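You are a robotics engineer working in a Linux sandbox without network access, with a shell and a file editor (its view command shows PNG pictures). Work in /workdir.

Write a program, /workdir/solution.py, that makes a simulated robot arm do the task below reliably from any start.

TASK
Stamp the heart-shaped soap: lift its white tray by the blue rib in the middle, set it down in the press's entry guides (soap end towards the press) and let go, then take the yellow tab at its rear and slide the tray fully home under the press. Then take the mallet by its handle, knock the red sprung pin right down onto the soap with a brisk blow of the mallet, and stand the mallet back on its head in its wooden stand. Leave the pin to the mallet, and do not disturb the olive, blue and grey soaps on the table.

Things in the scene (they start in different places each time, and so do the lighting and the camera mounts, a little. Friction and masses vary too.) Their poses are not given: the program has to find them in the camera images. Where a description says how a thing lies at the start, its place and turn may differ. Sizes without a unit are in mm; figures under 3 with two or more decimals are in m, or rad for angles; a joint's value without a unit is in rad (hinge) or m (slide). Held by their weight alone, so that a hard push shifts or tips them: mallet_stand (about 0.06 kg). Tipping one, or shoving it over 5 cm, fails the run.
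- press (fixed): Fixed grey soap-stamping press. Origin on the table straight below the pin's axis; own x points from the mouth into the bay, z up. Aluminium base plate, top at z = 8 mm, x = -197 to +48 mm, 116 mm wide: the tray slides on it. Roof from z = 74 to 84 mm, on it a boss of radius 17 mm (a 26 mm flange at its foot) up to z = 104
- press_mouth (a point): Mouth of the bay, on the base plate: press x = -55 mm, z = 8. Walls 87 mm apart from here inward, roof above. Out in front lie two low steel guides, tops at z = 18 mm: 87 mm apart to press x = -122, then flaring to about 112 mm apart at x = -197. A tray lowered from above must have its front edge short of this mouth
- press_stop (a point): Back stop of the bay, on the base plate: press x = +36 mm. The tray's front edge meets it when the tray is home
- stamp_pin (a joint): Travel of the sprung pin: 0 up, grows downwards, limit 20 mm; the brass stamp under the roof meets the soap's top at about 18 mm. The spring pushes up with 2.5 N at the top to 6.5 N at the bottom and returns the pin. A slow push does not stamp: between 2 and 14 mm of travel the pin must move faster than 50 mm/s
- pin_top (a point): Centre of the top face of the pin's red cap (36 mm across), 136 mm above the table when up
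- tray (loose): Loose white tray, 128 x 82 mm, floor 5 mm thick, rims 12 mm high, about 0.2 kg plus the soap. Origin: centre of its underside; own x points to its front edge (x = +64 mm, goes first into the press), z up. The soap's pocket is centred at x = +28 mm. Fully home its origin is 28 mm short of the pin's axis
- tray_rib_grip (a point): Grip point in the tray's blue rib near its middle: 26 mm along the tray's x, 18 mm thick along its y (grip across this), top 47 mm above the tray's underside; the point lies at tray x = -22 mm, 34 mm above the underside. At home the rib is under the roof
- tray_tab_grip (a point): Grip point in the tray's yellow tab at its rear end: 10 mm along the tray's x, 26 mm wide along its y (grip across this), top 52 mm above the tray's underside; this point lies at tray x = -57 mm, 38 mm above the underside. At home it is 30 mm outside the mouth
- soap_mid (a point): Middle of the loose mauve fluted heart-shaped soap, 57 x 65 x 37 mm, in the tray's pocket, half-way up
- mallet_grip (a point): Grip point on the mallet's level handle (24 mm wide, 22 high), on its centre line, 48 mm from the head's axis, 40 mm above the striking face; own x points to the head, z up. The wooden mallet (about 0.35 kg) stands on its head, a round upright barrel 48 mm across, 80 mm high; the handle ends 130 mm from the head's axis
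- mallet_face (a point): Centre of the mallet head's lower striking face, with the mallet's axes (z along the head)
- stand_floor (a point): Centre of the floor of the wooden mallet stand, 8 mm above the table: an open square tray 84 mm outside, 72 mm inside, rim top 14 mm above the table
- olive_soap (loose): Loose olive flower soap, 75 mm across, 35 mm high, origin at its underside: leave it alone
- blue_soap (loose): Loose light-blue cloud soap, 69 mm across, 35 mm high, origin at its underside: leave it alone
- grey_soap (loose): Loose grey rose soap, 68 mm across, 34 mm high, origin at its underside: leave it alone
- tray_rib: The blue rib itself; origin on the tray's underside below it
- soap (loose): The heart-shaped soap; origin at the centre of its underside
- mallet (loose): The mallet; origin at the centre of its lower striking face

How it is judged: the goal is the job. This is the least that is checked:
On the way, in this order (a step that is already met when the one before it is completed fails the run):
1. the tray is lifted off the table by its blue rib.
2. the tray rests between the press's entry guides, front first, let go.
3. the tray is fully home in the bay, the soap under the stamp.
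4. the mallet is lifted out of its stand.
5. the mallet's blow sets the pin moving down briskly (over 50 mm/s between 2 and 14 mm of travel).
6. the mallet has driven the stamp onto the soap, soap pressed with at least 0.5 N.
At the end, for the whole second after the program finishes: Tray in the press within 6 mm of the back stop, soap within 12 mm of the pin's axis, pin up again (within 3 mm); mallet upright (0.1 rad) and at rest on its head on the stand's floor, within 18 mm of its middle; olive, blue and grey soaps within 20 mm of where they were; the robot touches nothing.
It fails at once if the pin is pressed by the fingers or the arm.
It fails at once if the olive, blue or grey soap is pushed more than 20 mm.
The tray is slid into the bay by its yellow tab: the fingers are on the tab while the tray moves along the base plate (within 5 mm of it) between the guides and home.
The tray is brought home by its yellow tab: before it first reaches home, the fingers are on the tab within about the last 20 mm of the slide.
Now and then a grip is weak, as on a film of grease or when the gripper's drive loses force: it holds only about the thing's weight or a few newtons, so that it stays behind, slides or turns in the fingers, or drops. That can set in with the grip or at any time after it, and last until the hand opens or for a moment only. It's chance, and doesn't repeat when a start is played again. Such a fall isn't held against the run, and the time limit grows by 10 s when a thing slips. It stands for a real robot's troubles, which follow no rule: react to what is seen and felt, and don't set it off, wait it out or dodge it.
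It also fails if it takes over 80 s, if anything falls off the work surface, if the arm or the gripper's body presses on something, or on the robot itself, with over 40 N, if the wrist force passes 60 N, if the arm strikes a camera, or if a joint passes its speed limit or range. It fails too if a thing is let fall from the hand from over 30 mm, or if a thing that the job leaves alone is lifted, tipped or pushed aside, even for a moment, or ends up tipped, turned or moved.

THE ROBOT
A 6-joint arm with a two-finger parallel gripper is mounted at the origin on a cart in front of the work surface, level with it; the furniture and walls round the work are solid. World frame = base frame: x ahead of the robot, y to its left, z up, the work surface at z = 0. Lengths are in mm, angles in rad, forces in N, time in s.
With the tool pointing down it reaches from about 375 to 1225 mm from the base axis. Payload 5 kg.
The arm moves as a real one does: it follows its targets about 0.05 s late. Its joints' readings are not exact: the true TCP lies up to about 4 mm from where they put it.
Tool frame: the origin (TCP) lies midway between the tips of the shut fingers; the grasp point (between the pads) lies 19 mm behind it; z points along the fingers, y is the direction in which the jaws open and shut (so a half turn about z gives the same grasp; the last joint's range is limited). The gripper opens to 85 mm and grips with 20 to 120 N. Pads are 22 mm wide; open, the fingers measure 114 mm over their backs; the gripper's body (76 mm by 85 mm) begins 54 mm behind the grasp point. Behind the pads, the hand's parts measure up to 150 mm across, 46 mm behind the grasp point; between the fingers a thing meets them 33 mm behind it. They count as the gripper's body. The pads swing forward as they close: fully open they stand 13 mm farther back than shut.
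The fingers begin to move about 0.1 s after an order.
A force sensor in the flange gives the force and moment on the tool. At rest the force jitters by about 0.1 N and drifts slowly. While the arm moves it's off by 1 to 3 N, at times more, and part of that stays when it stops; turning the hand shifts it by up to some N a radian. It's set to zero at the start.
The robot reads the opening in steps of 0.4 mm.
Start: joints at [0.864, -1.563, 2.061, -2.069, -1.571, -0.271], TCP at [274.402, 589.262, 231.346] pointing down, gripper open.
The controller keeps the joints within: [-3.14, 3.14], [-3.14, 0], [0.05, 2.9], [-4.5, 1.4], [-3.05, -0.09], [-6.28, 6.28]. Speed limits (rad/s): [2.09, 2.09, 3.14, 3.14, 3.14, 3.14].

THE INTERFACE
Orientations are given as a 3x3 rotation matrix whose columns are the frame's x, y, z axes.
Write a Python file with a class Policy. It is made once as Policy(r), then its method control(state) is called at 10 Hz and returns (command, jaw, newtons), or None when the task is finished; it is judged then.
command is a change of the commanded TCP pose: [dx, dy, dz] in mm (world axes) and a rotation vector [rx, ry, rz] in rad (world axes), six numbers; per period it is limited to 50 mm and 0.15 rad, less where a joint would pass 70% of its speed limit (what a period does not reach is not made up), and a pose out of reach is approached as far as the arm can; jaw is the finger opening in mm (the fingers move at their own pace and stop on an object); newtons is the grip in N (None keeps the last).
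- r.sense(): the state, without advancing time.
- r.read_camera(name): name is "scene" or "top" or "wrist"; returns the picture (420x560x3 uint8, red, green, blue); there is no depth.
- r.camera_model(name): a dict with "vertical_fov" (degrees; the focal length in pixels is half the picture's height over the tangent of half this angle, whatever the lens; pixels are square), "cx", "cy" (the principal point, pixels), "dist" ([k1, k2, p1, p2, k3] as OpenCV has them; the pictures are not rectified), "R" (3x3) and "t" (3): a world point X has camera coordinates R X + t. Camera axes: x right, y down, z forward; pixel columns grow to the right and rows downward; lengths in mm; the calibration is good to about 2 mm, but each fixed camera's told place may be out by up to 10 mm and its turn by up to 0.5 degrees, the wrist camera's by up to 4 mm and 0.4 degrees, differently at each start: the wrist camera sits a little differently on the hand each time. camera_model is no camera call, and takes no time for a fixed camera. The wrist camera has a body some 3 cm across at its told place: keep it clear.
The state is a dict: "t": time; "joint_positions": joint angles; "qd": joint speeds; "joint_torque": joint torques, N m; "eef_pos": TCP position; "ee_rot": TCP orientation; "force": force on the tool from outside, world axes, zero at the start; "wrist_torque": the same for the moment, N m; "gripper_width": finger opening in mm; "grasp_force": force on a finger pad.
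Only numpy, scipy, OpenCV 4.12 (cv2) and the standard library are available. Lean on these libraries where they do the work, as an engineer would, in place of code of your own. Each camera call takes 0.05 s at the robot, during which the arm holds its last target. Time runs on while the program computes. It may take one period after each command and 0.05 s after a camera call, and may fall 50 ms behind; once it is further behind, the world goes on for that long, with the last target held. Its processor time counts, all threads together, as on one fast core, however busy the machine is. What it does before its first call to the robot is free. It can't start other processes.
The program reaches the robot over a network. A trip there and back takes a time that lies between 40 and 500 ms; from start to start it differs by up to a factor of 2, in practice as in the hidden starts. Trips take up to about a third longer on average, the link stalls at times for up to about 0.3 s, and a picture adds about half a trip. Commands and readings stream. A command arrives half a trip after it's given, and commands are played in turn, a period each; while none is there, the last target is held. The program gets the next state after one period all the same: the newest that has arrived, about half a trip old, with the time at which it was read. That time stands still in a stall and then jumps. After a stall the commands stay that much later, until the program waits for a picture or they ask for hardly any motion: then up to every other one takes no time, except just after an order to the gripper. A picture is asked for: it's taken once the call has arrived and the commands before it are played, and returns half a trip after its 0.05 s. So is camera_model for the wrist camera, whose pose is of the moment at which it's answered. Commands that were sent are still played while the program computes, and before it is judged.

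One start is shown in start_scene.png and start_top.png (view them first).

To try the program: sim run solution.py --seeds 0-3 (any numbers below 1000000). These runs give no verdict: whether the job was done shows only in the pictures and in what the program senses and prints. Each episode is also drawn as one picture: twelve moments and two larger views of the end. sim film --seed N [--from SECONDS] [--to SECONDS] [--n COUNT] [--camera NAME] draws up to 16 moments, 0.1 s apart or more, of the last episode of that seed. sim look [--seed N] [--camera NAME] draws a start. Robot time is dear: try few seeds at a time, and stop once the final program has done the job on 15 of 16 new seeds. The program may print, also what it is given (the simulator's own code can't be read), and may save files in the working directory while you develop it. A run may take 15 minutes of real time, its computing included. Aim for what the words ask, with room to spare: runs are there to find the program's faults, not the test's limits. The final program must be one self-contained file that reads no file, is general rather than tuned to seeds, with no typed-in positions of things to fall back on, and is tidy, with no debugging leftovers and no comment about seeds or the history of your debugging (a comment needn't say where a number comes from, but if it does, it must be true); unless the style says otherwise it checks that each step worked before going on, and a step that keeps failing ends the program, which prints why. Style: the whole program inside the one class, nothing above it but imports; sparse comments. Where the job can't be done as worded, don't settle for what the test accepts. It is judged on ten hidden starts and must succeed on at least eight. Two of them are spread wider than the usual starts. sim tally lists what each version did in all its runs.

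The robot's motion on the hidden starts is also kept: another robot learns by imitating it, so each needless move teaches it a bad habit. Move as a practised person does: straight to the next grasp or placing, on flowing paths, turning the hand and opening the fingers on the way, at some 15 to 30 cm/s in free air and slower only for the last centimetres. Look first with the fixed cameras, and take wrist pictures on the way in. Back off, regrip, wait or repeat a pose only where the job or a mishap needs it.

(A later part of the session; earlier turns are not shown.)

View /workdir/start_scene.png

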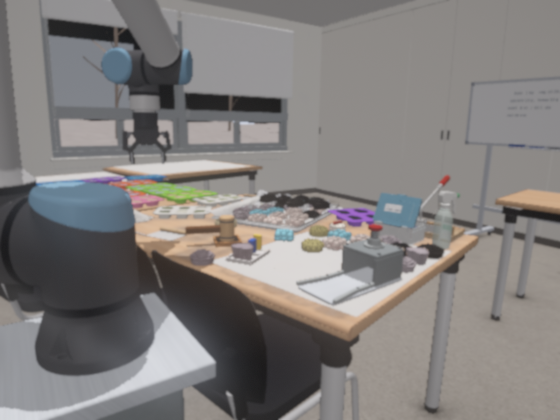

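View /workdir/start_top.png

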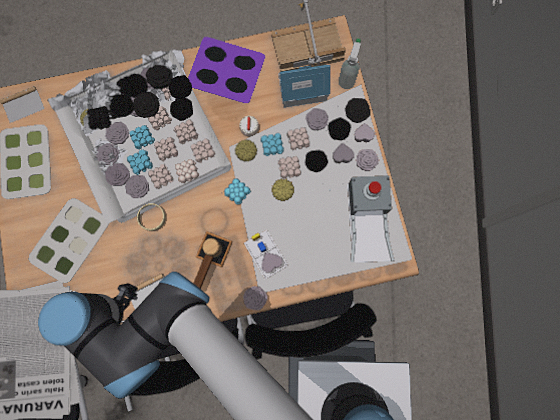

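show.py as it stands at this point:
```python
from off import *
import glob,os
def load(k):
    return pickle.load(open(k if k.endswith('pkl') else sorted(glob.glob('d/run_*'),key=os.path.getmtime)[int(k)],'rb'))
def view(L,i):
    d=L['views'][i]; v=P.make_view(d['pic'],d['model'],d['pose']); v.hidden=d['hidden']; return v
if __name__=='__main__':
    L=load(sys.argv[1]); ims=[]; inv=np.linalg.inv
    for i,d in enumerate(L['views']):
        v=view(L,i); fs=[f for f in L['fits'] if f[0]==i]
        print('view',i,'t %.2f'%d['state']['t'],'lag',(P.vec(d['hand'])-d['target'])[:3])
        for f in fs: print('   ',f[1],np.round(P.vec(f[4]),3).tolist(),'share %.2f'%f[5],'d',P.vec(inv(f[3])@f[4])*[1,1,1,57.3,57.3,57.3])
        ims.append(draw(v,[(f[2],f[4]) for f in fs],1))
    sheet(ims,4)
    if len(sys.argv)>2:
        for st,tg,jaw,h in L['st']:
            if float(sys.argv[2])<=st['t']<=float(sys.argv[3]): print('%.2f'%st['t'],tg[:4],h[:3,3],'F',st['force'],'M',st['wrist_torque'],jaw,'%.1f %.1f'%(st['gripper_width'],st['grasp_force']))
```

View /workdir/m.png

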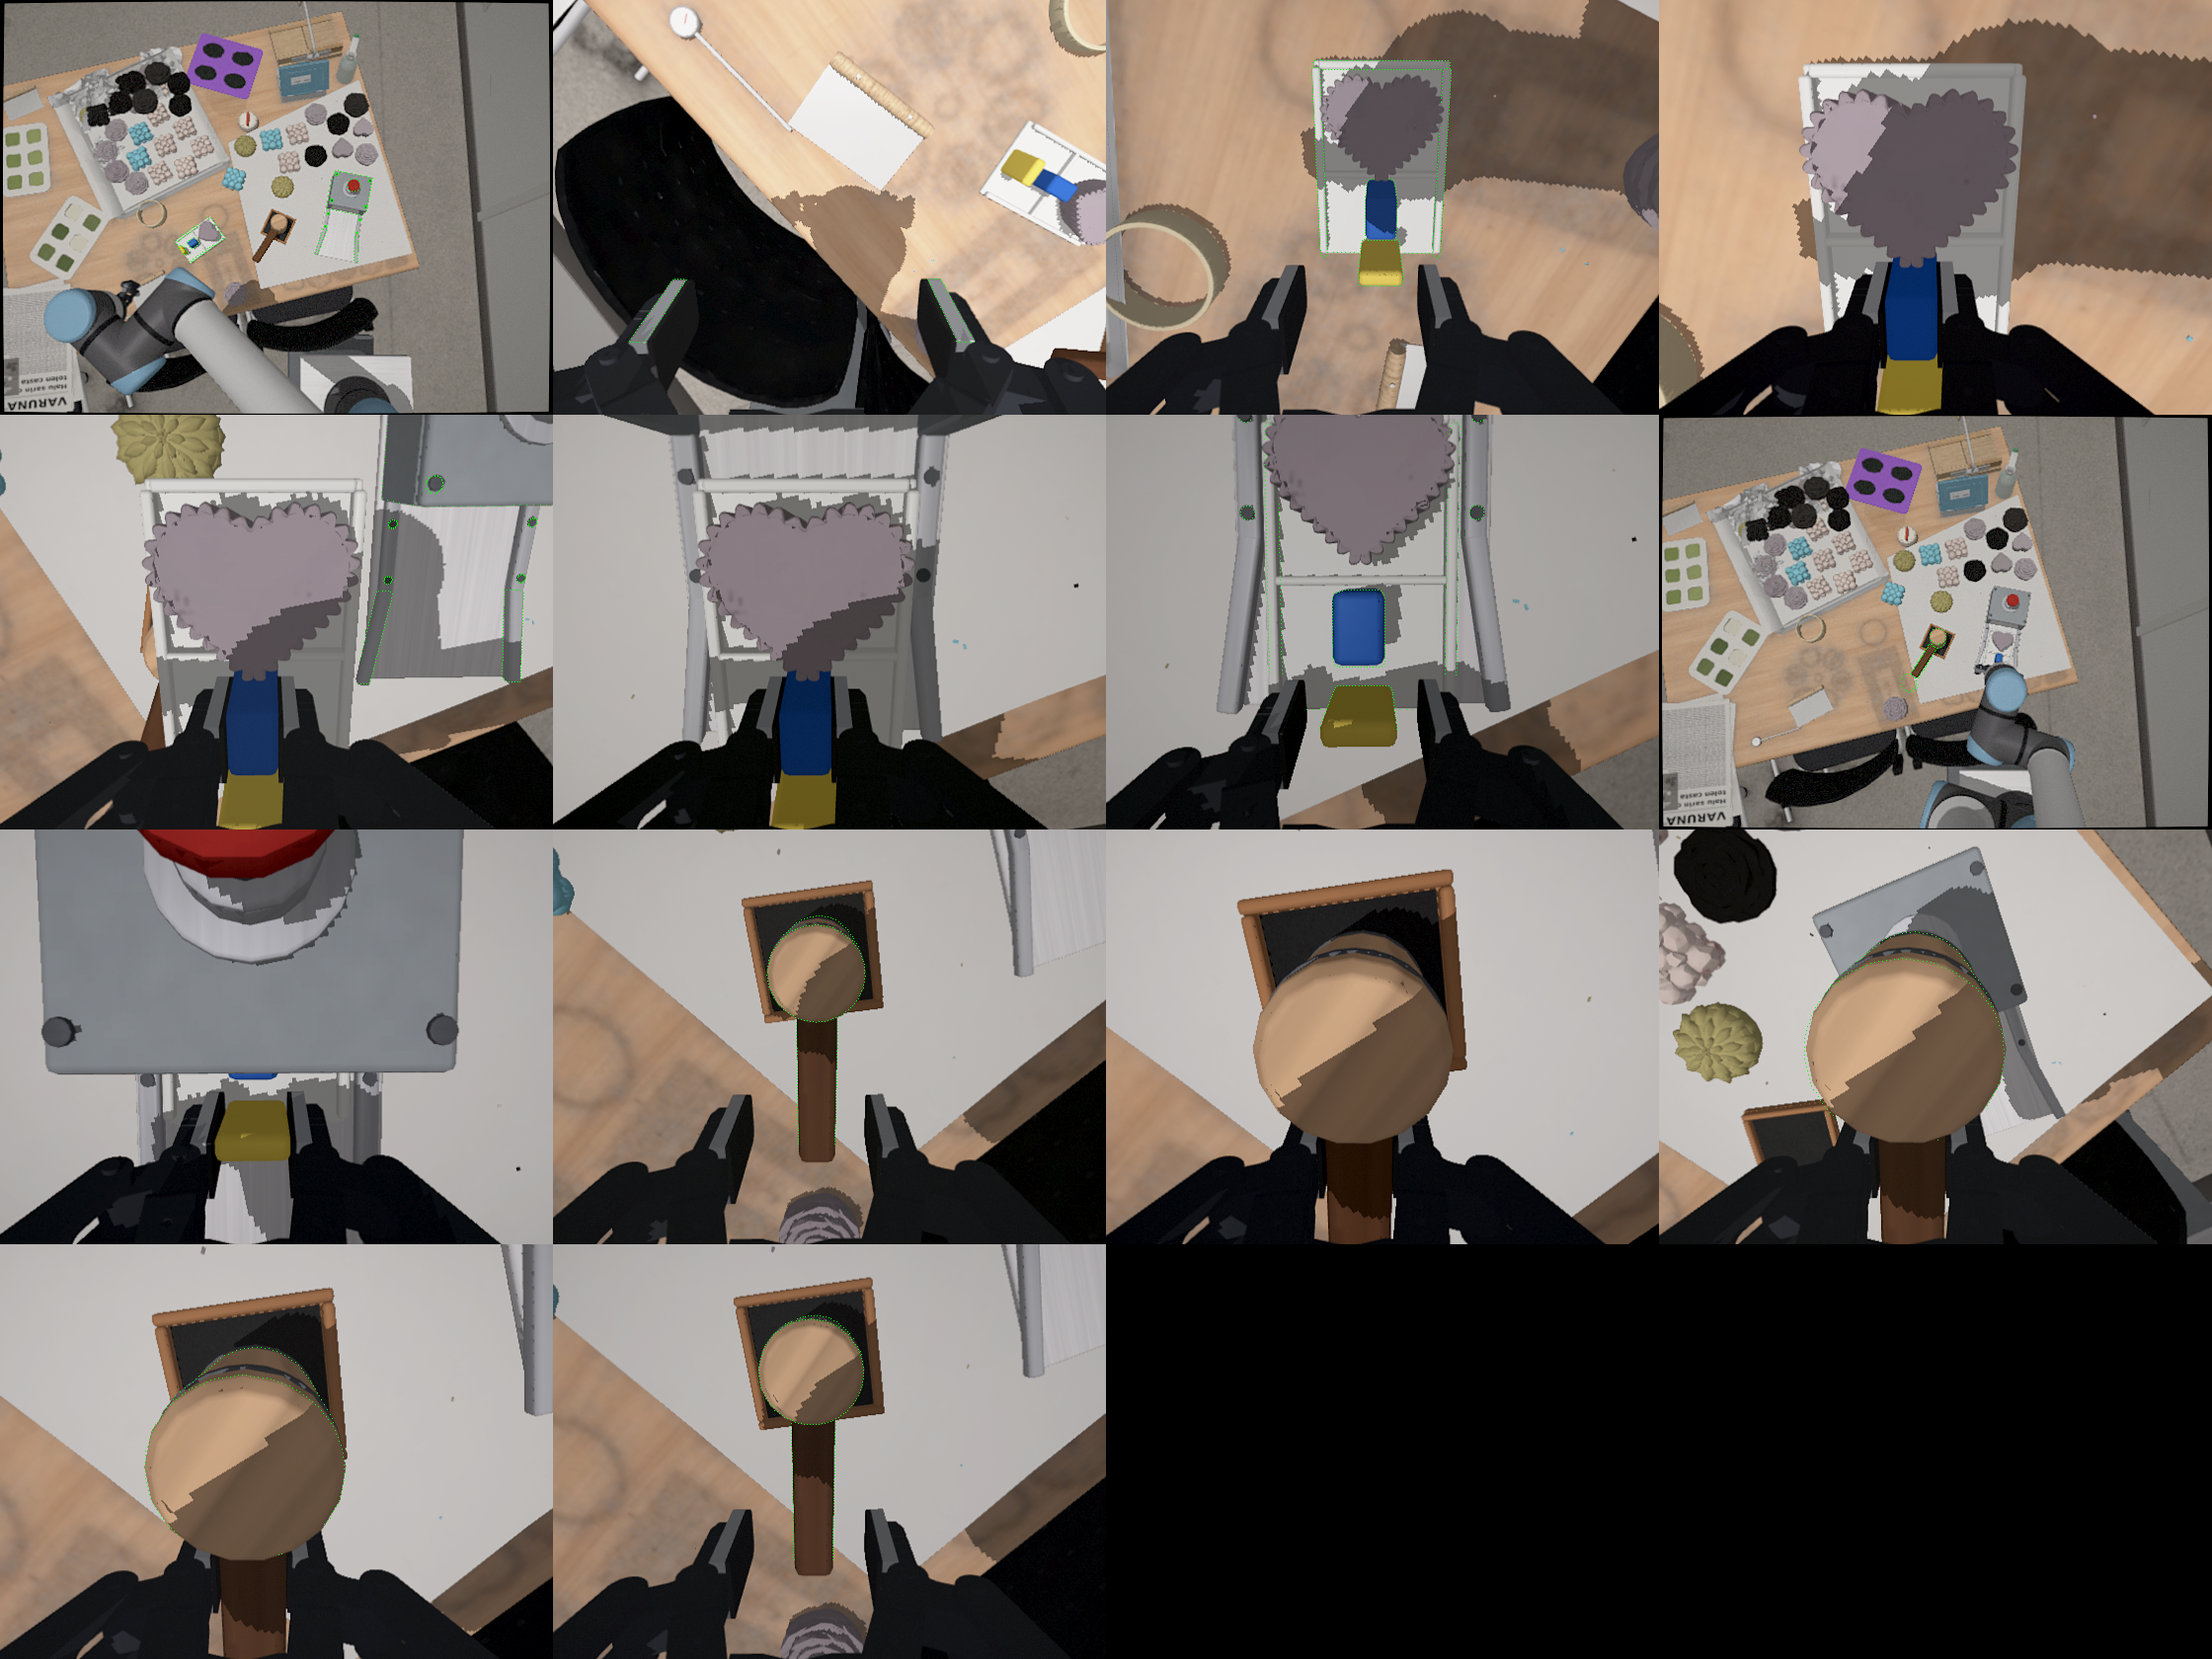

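```bash
cd /workdir; cat > t3.py <<'E'
from show import *
L=load(-1); inv=np.linalg.inv
F={ (f[0],f[1]):f[4] for f in L['fits']}
press=F[6,'press_marks']; v=view(L,8); d=L['views'][8]
v.hidden[:]=0
p2,s=P.fit(v,P.press_marks,press,[2,2,.01,.01,0,0]); print(P.vec(inv(press)@p2),s)
p3,s=P.fit(v,P.press_marks,press,[2,2,2,.01,0,0]); print(P.vec(inv(press)@p3),s)
p4,s=P.fit(v,P.press_model,press,[2,2,2,.01,0,0]); print(P.vec(inv(press)@p4),s)
m=[P.tray_model[2]]
for pp in (p2,p3):
  t,s=P.fit(v,m,pp@P.at(-28,0,8),[3,2,.01,.01,0,0]); print(P.vec(inv(pp)@t),s, P.vec(inv(d['hand'])@t@P.at(-57,0,39)))
a=draw(v,[(P.press_model,p3),(m,t)],3)
v=view(L,11); b=draw(v,[(P.mallet_model,F[11,'mallet_model'])],3)[250:1000,400:1150]
c=cv2.resize(cv2.imread('pics/look_68.png')[140:340,330:530],(750,750),interpolation=cv2.INTER_CUBIC)
cv2.imwrite('m.png',np.vstack([a[300:1050,:1500],np.hstack([b,c])]))
E
python3 t3.py
```

View /workdir/m.png

```text
Traceback (most recent call last):
  File "/workdir/t3.py", line 2, in <module>
    L=load(-1); inv=np.linalg.inv
  File "/workdir/show.py", line 4, in load
    return pickle.load(open(k if k.endswith('pkl') else sorted(glob.glob('d/run_*'),key=os.path.getmtime)[int(k)],'rb'))
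                                 ^^^^^^^^^^
AttributeError: 'int' object has no attribute 'endswith'
```

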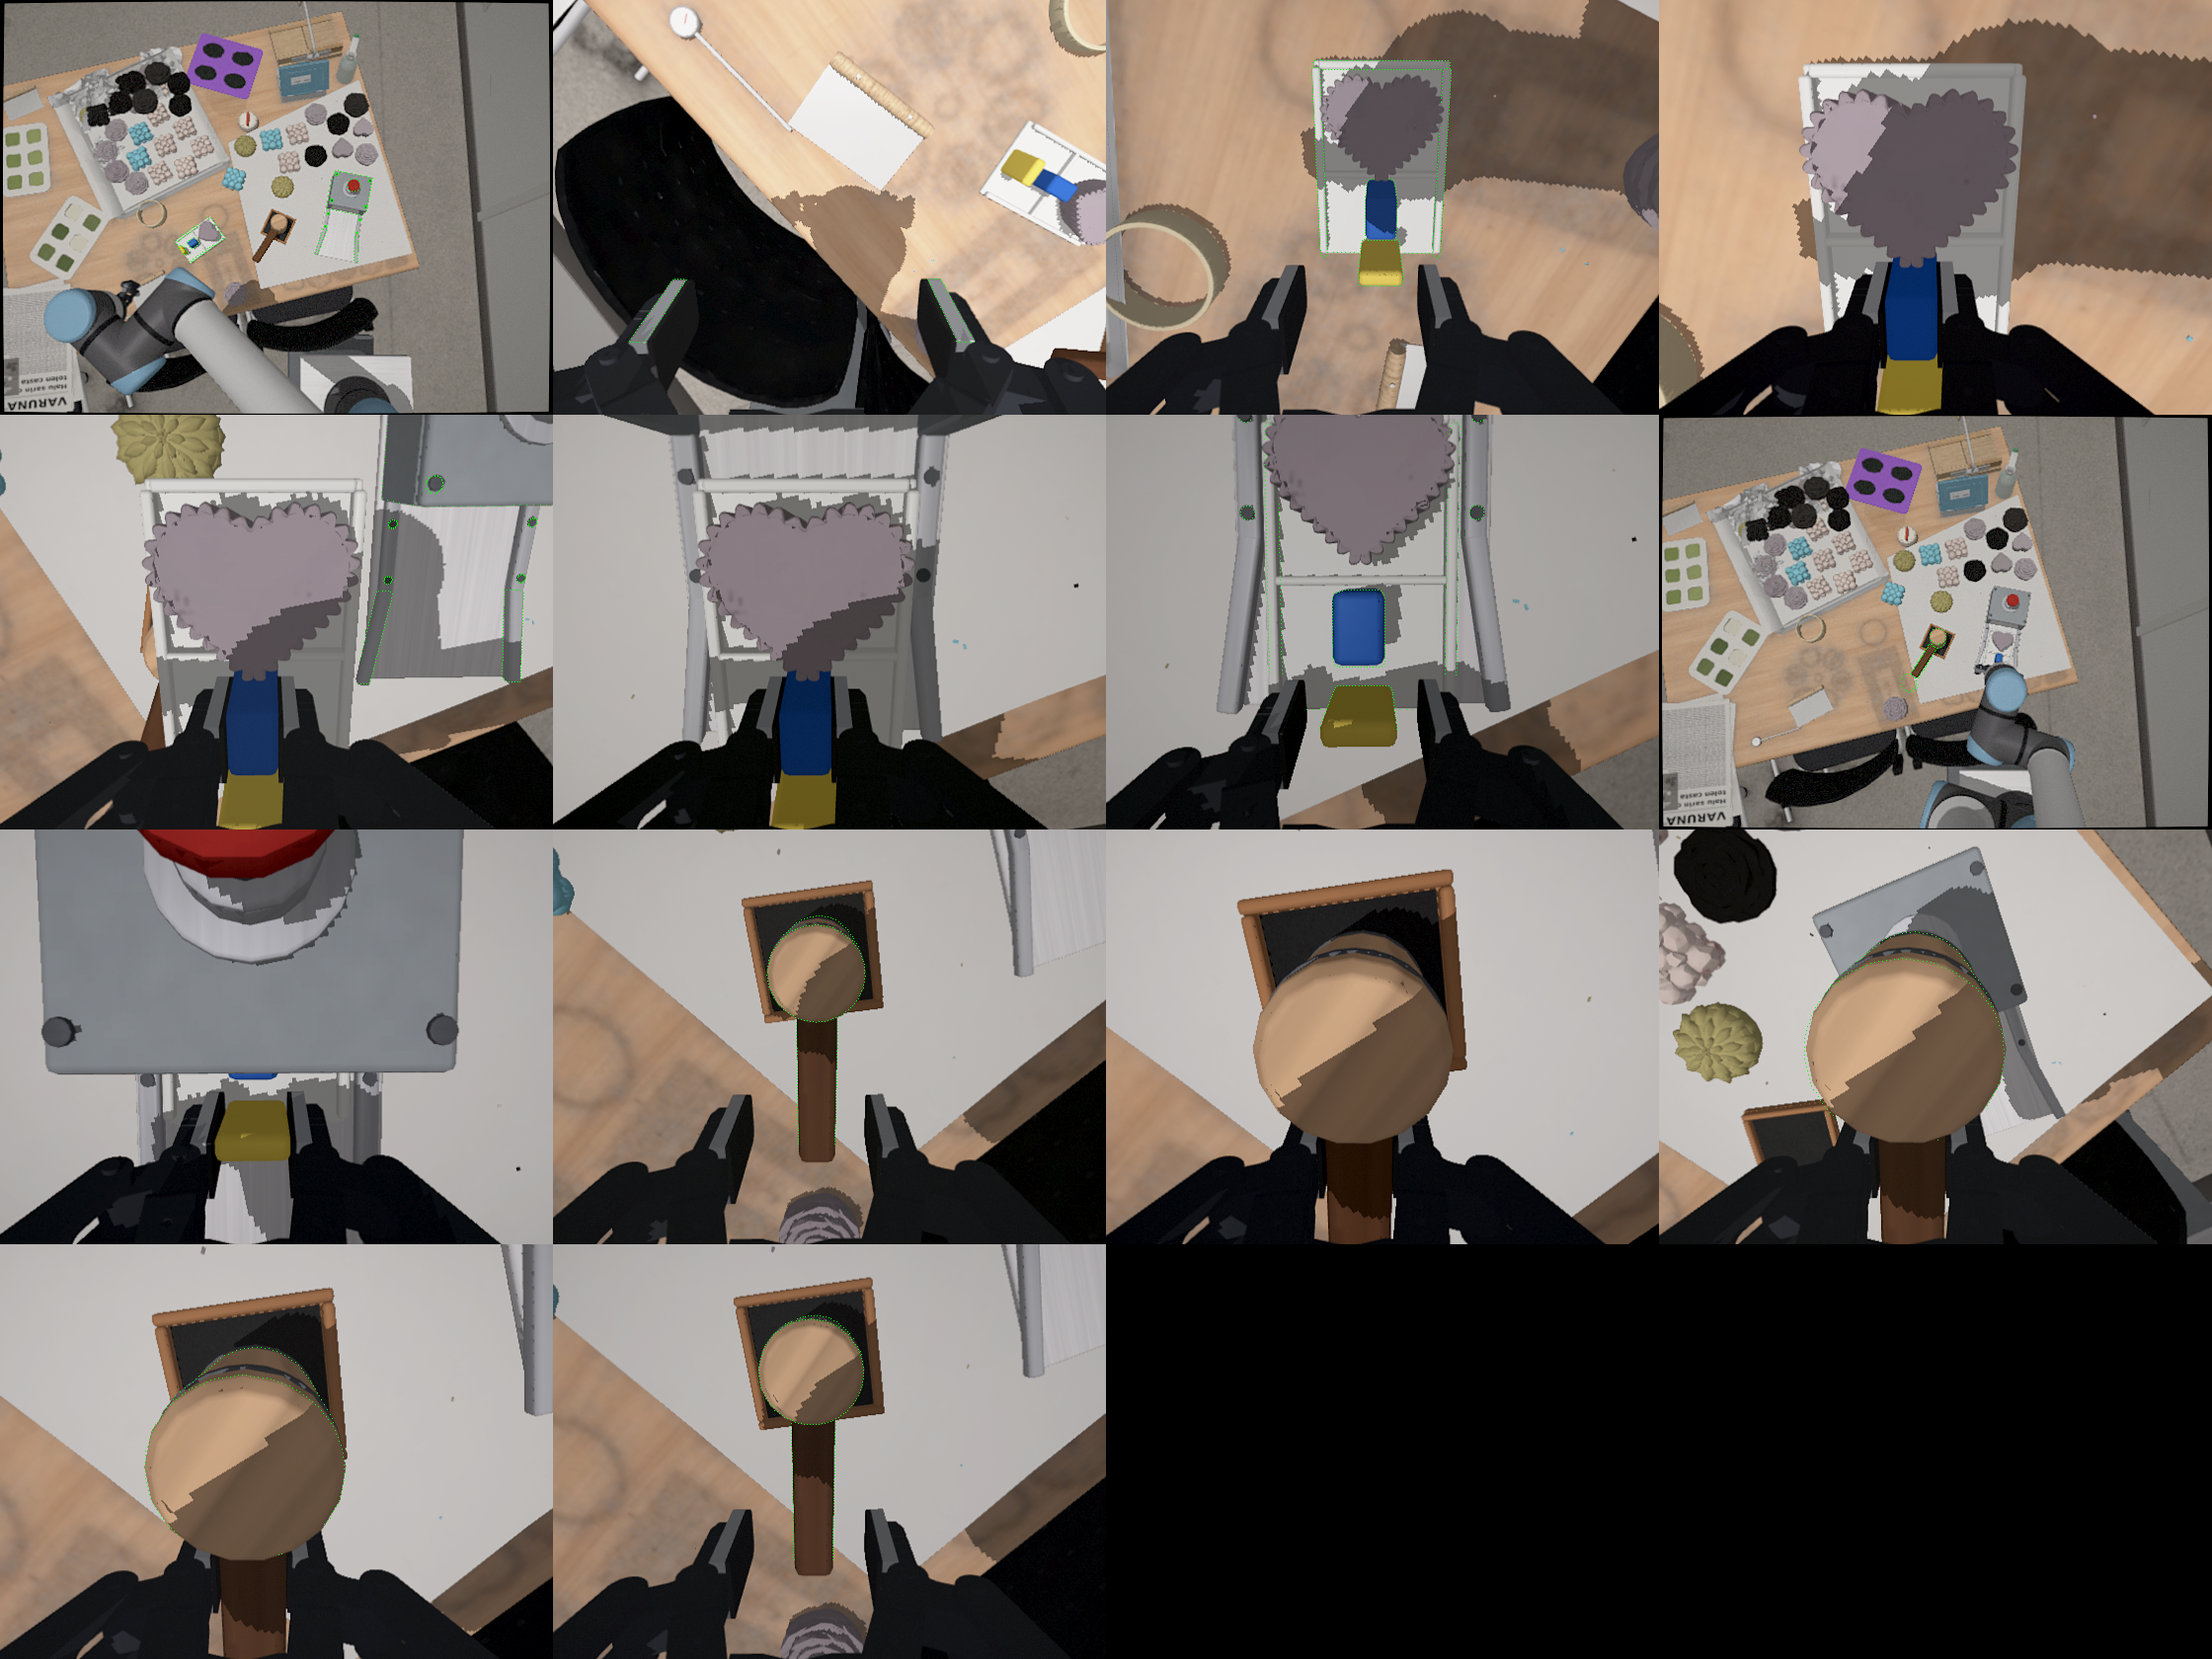

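```bash
cd /workdir; sed -i "s/k.endswith/str(k).endswith/" show.py; python3 t3.py
```

View /workdir/m.png

```text
[ 0.47 -1.02  0.    0.    0.    0.  ] 0.5263157894736842
[ 0.5  -1.08  0.22  0.    0.    0.  ] 0.5413533834586466
[-0.22 -1.15  0.35 -0.    0.    0.  ] 0.4574468085106383
[-28.96   1.38   8.     0.     0.     0.  ] 0.734375 [ 1.99 -0.06 -0.53  0.01  0.25  0.  ]
[-28.88   1.38   8.     0.01   0.     0.  ] 0.734375 [ 2.15 -0.06 -0.35  0.01  0.25  0.  ]
```

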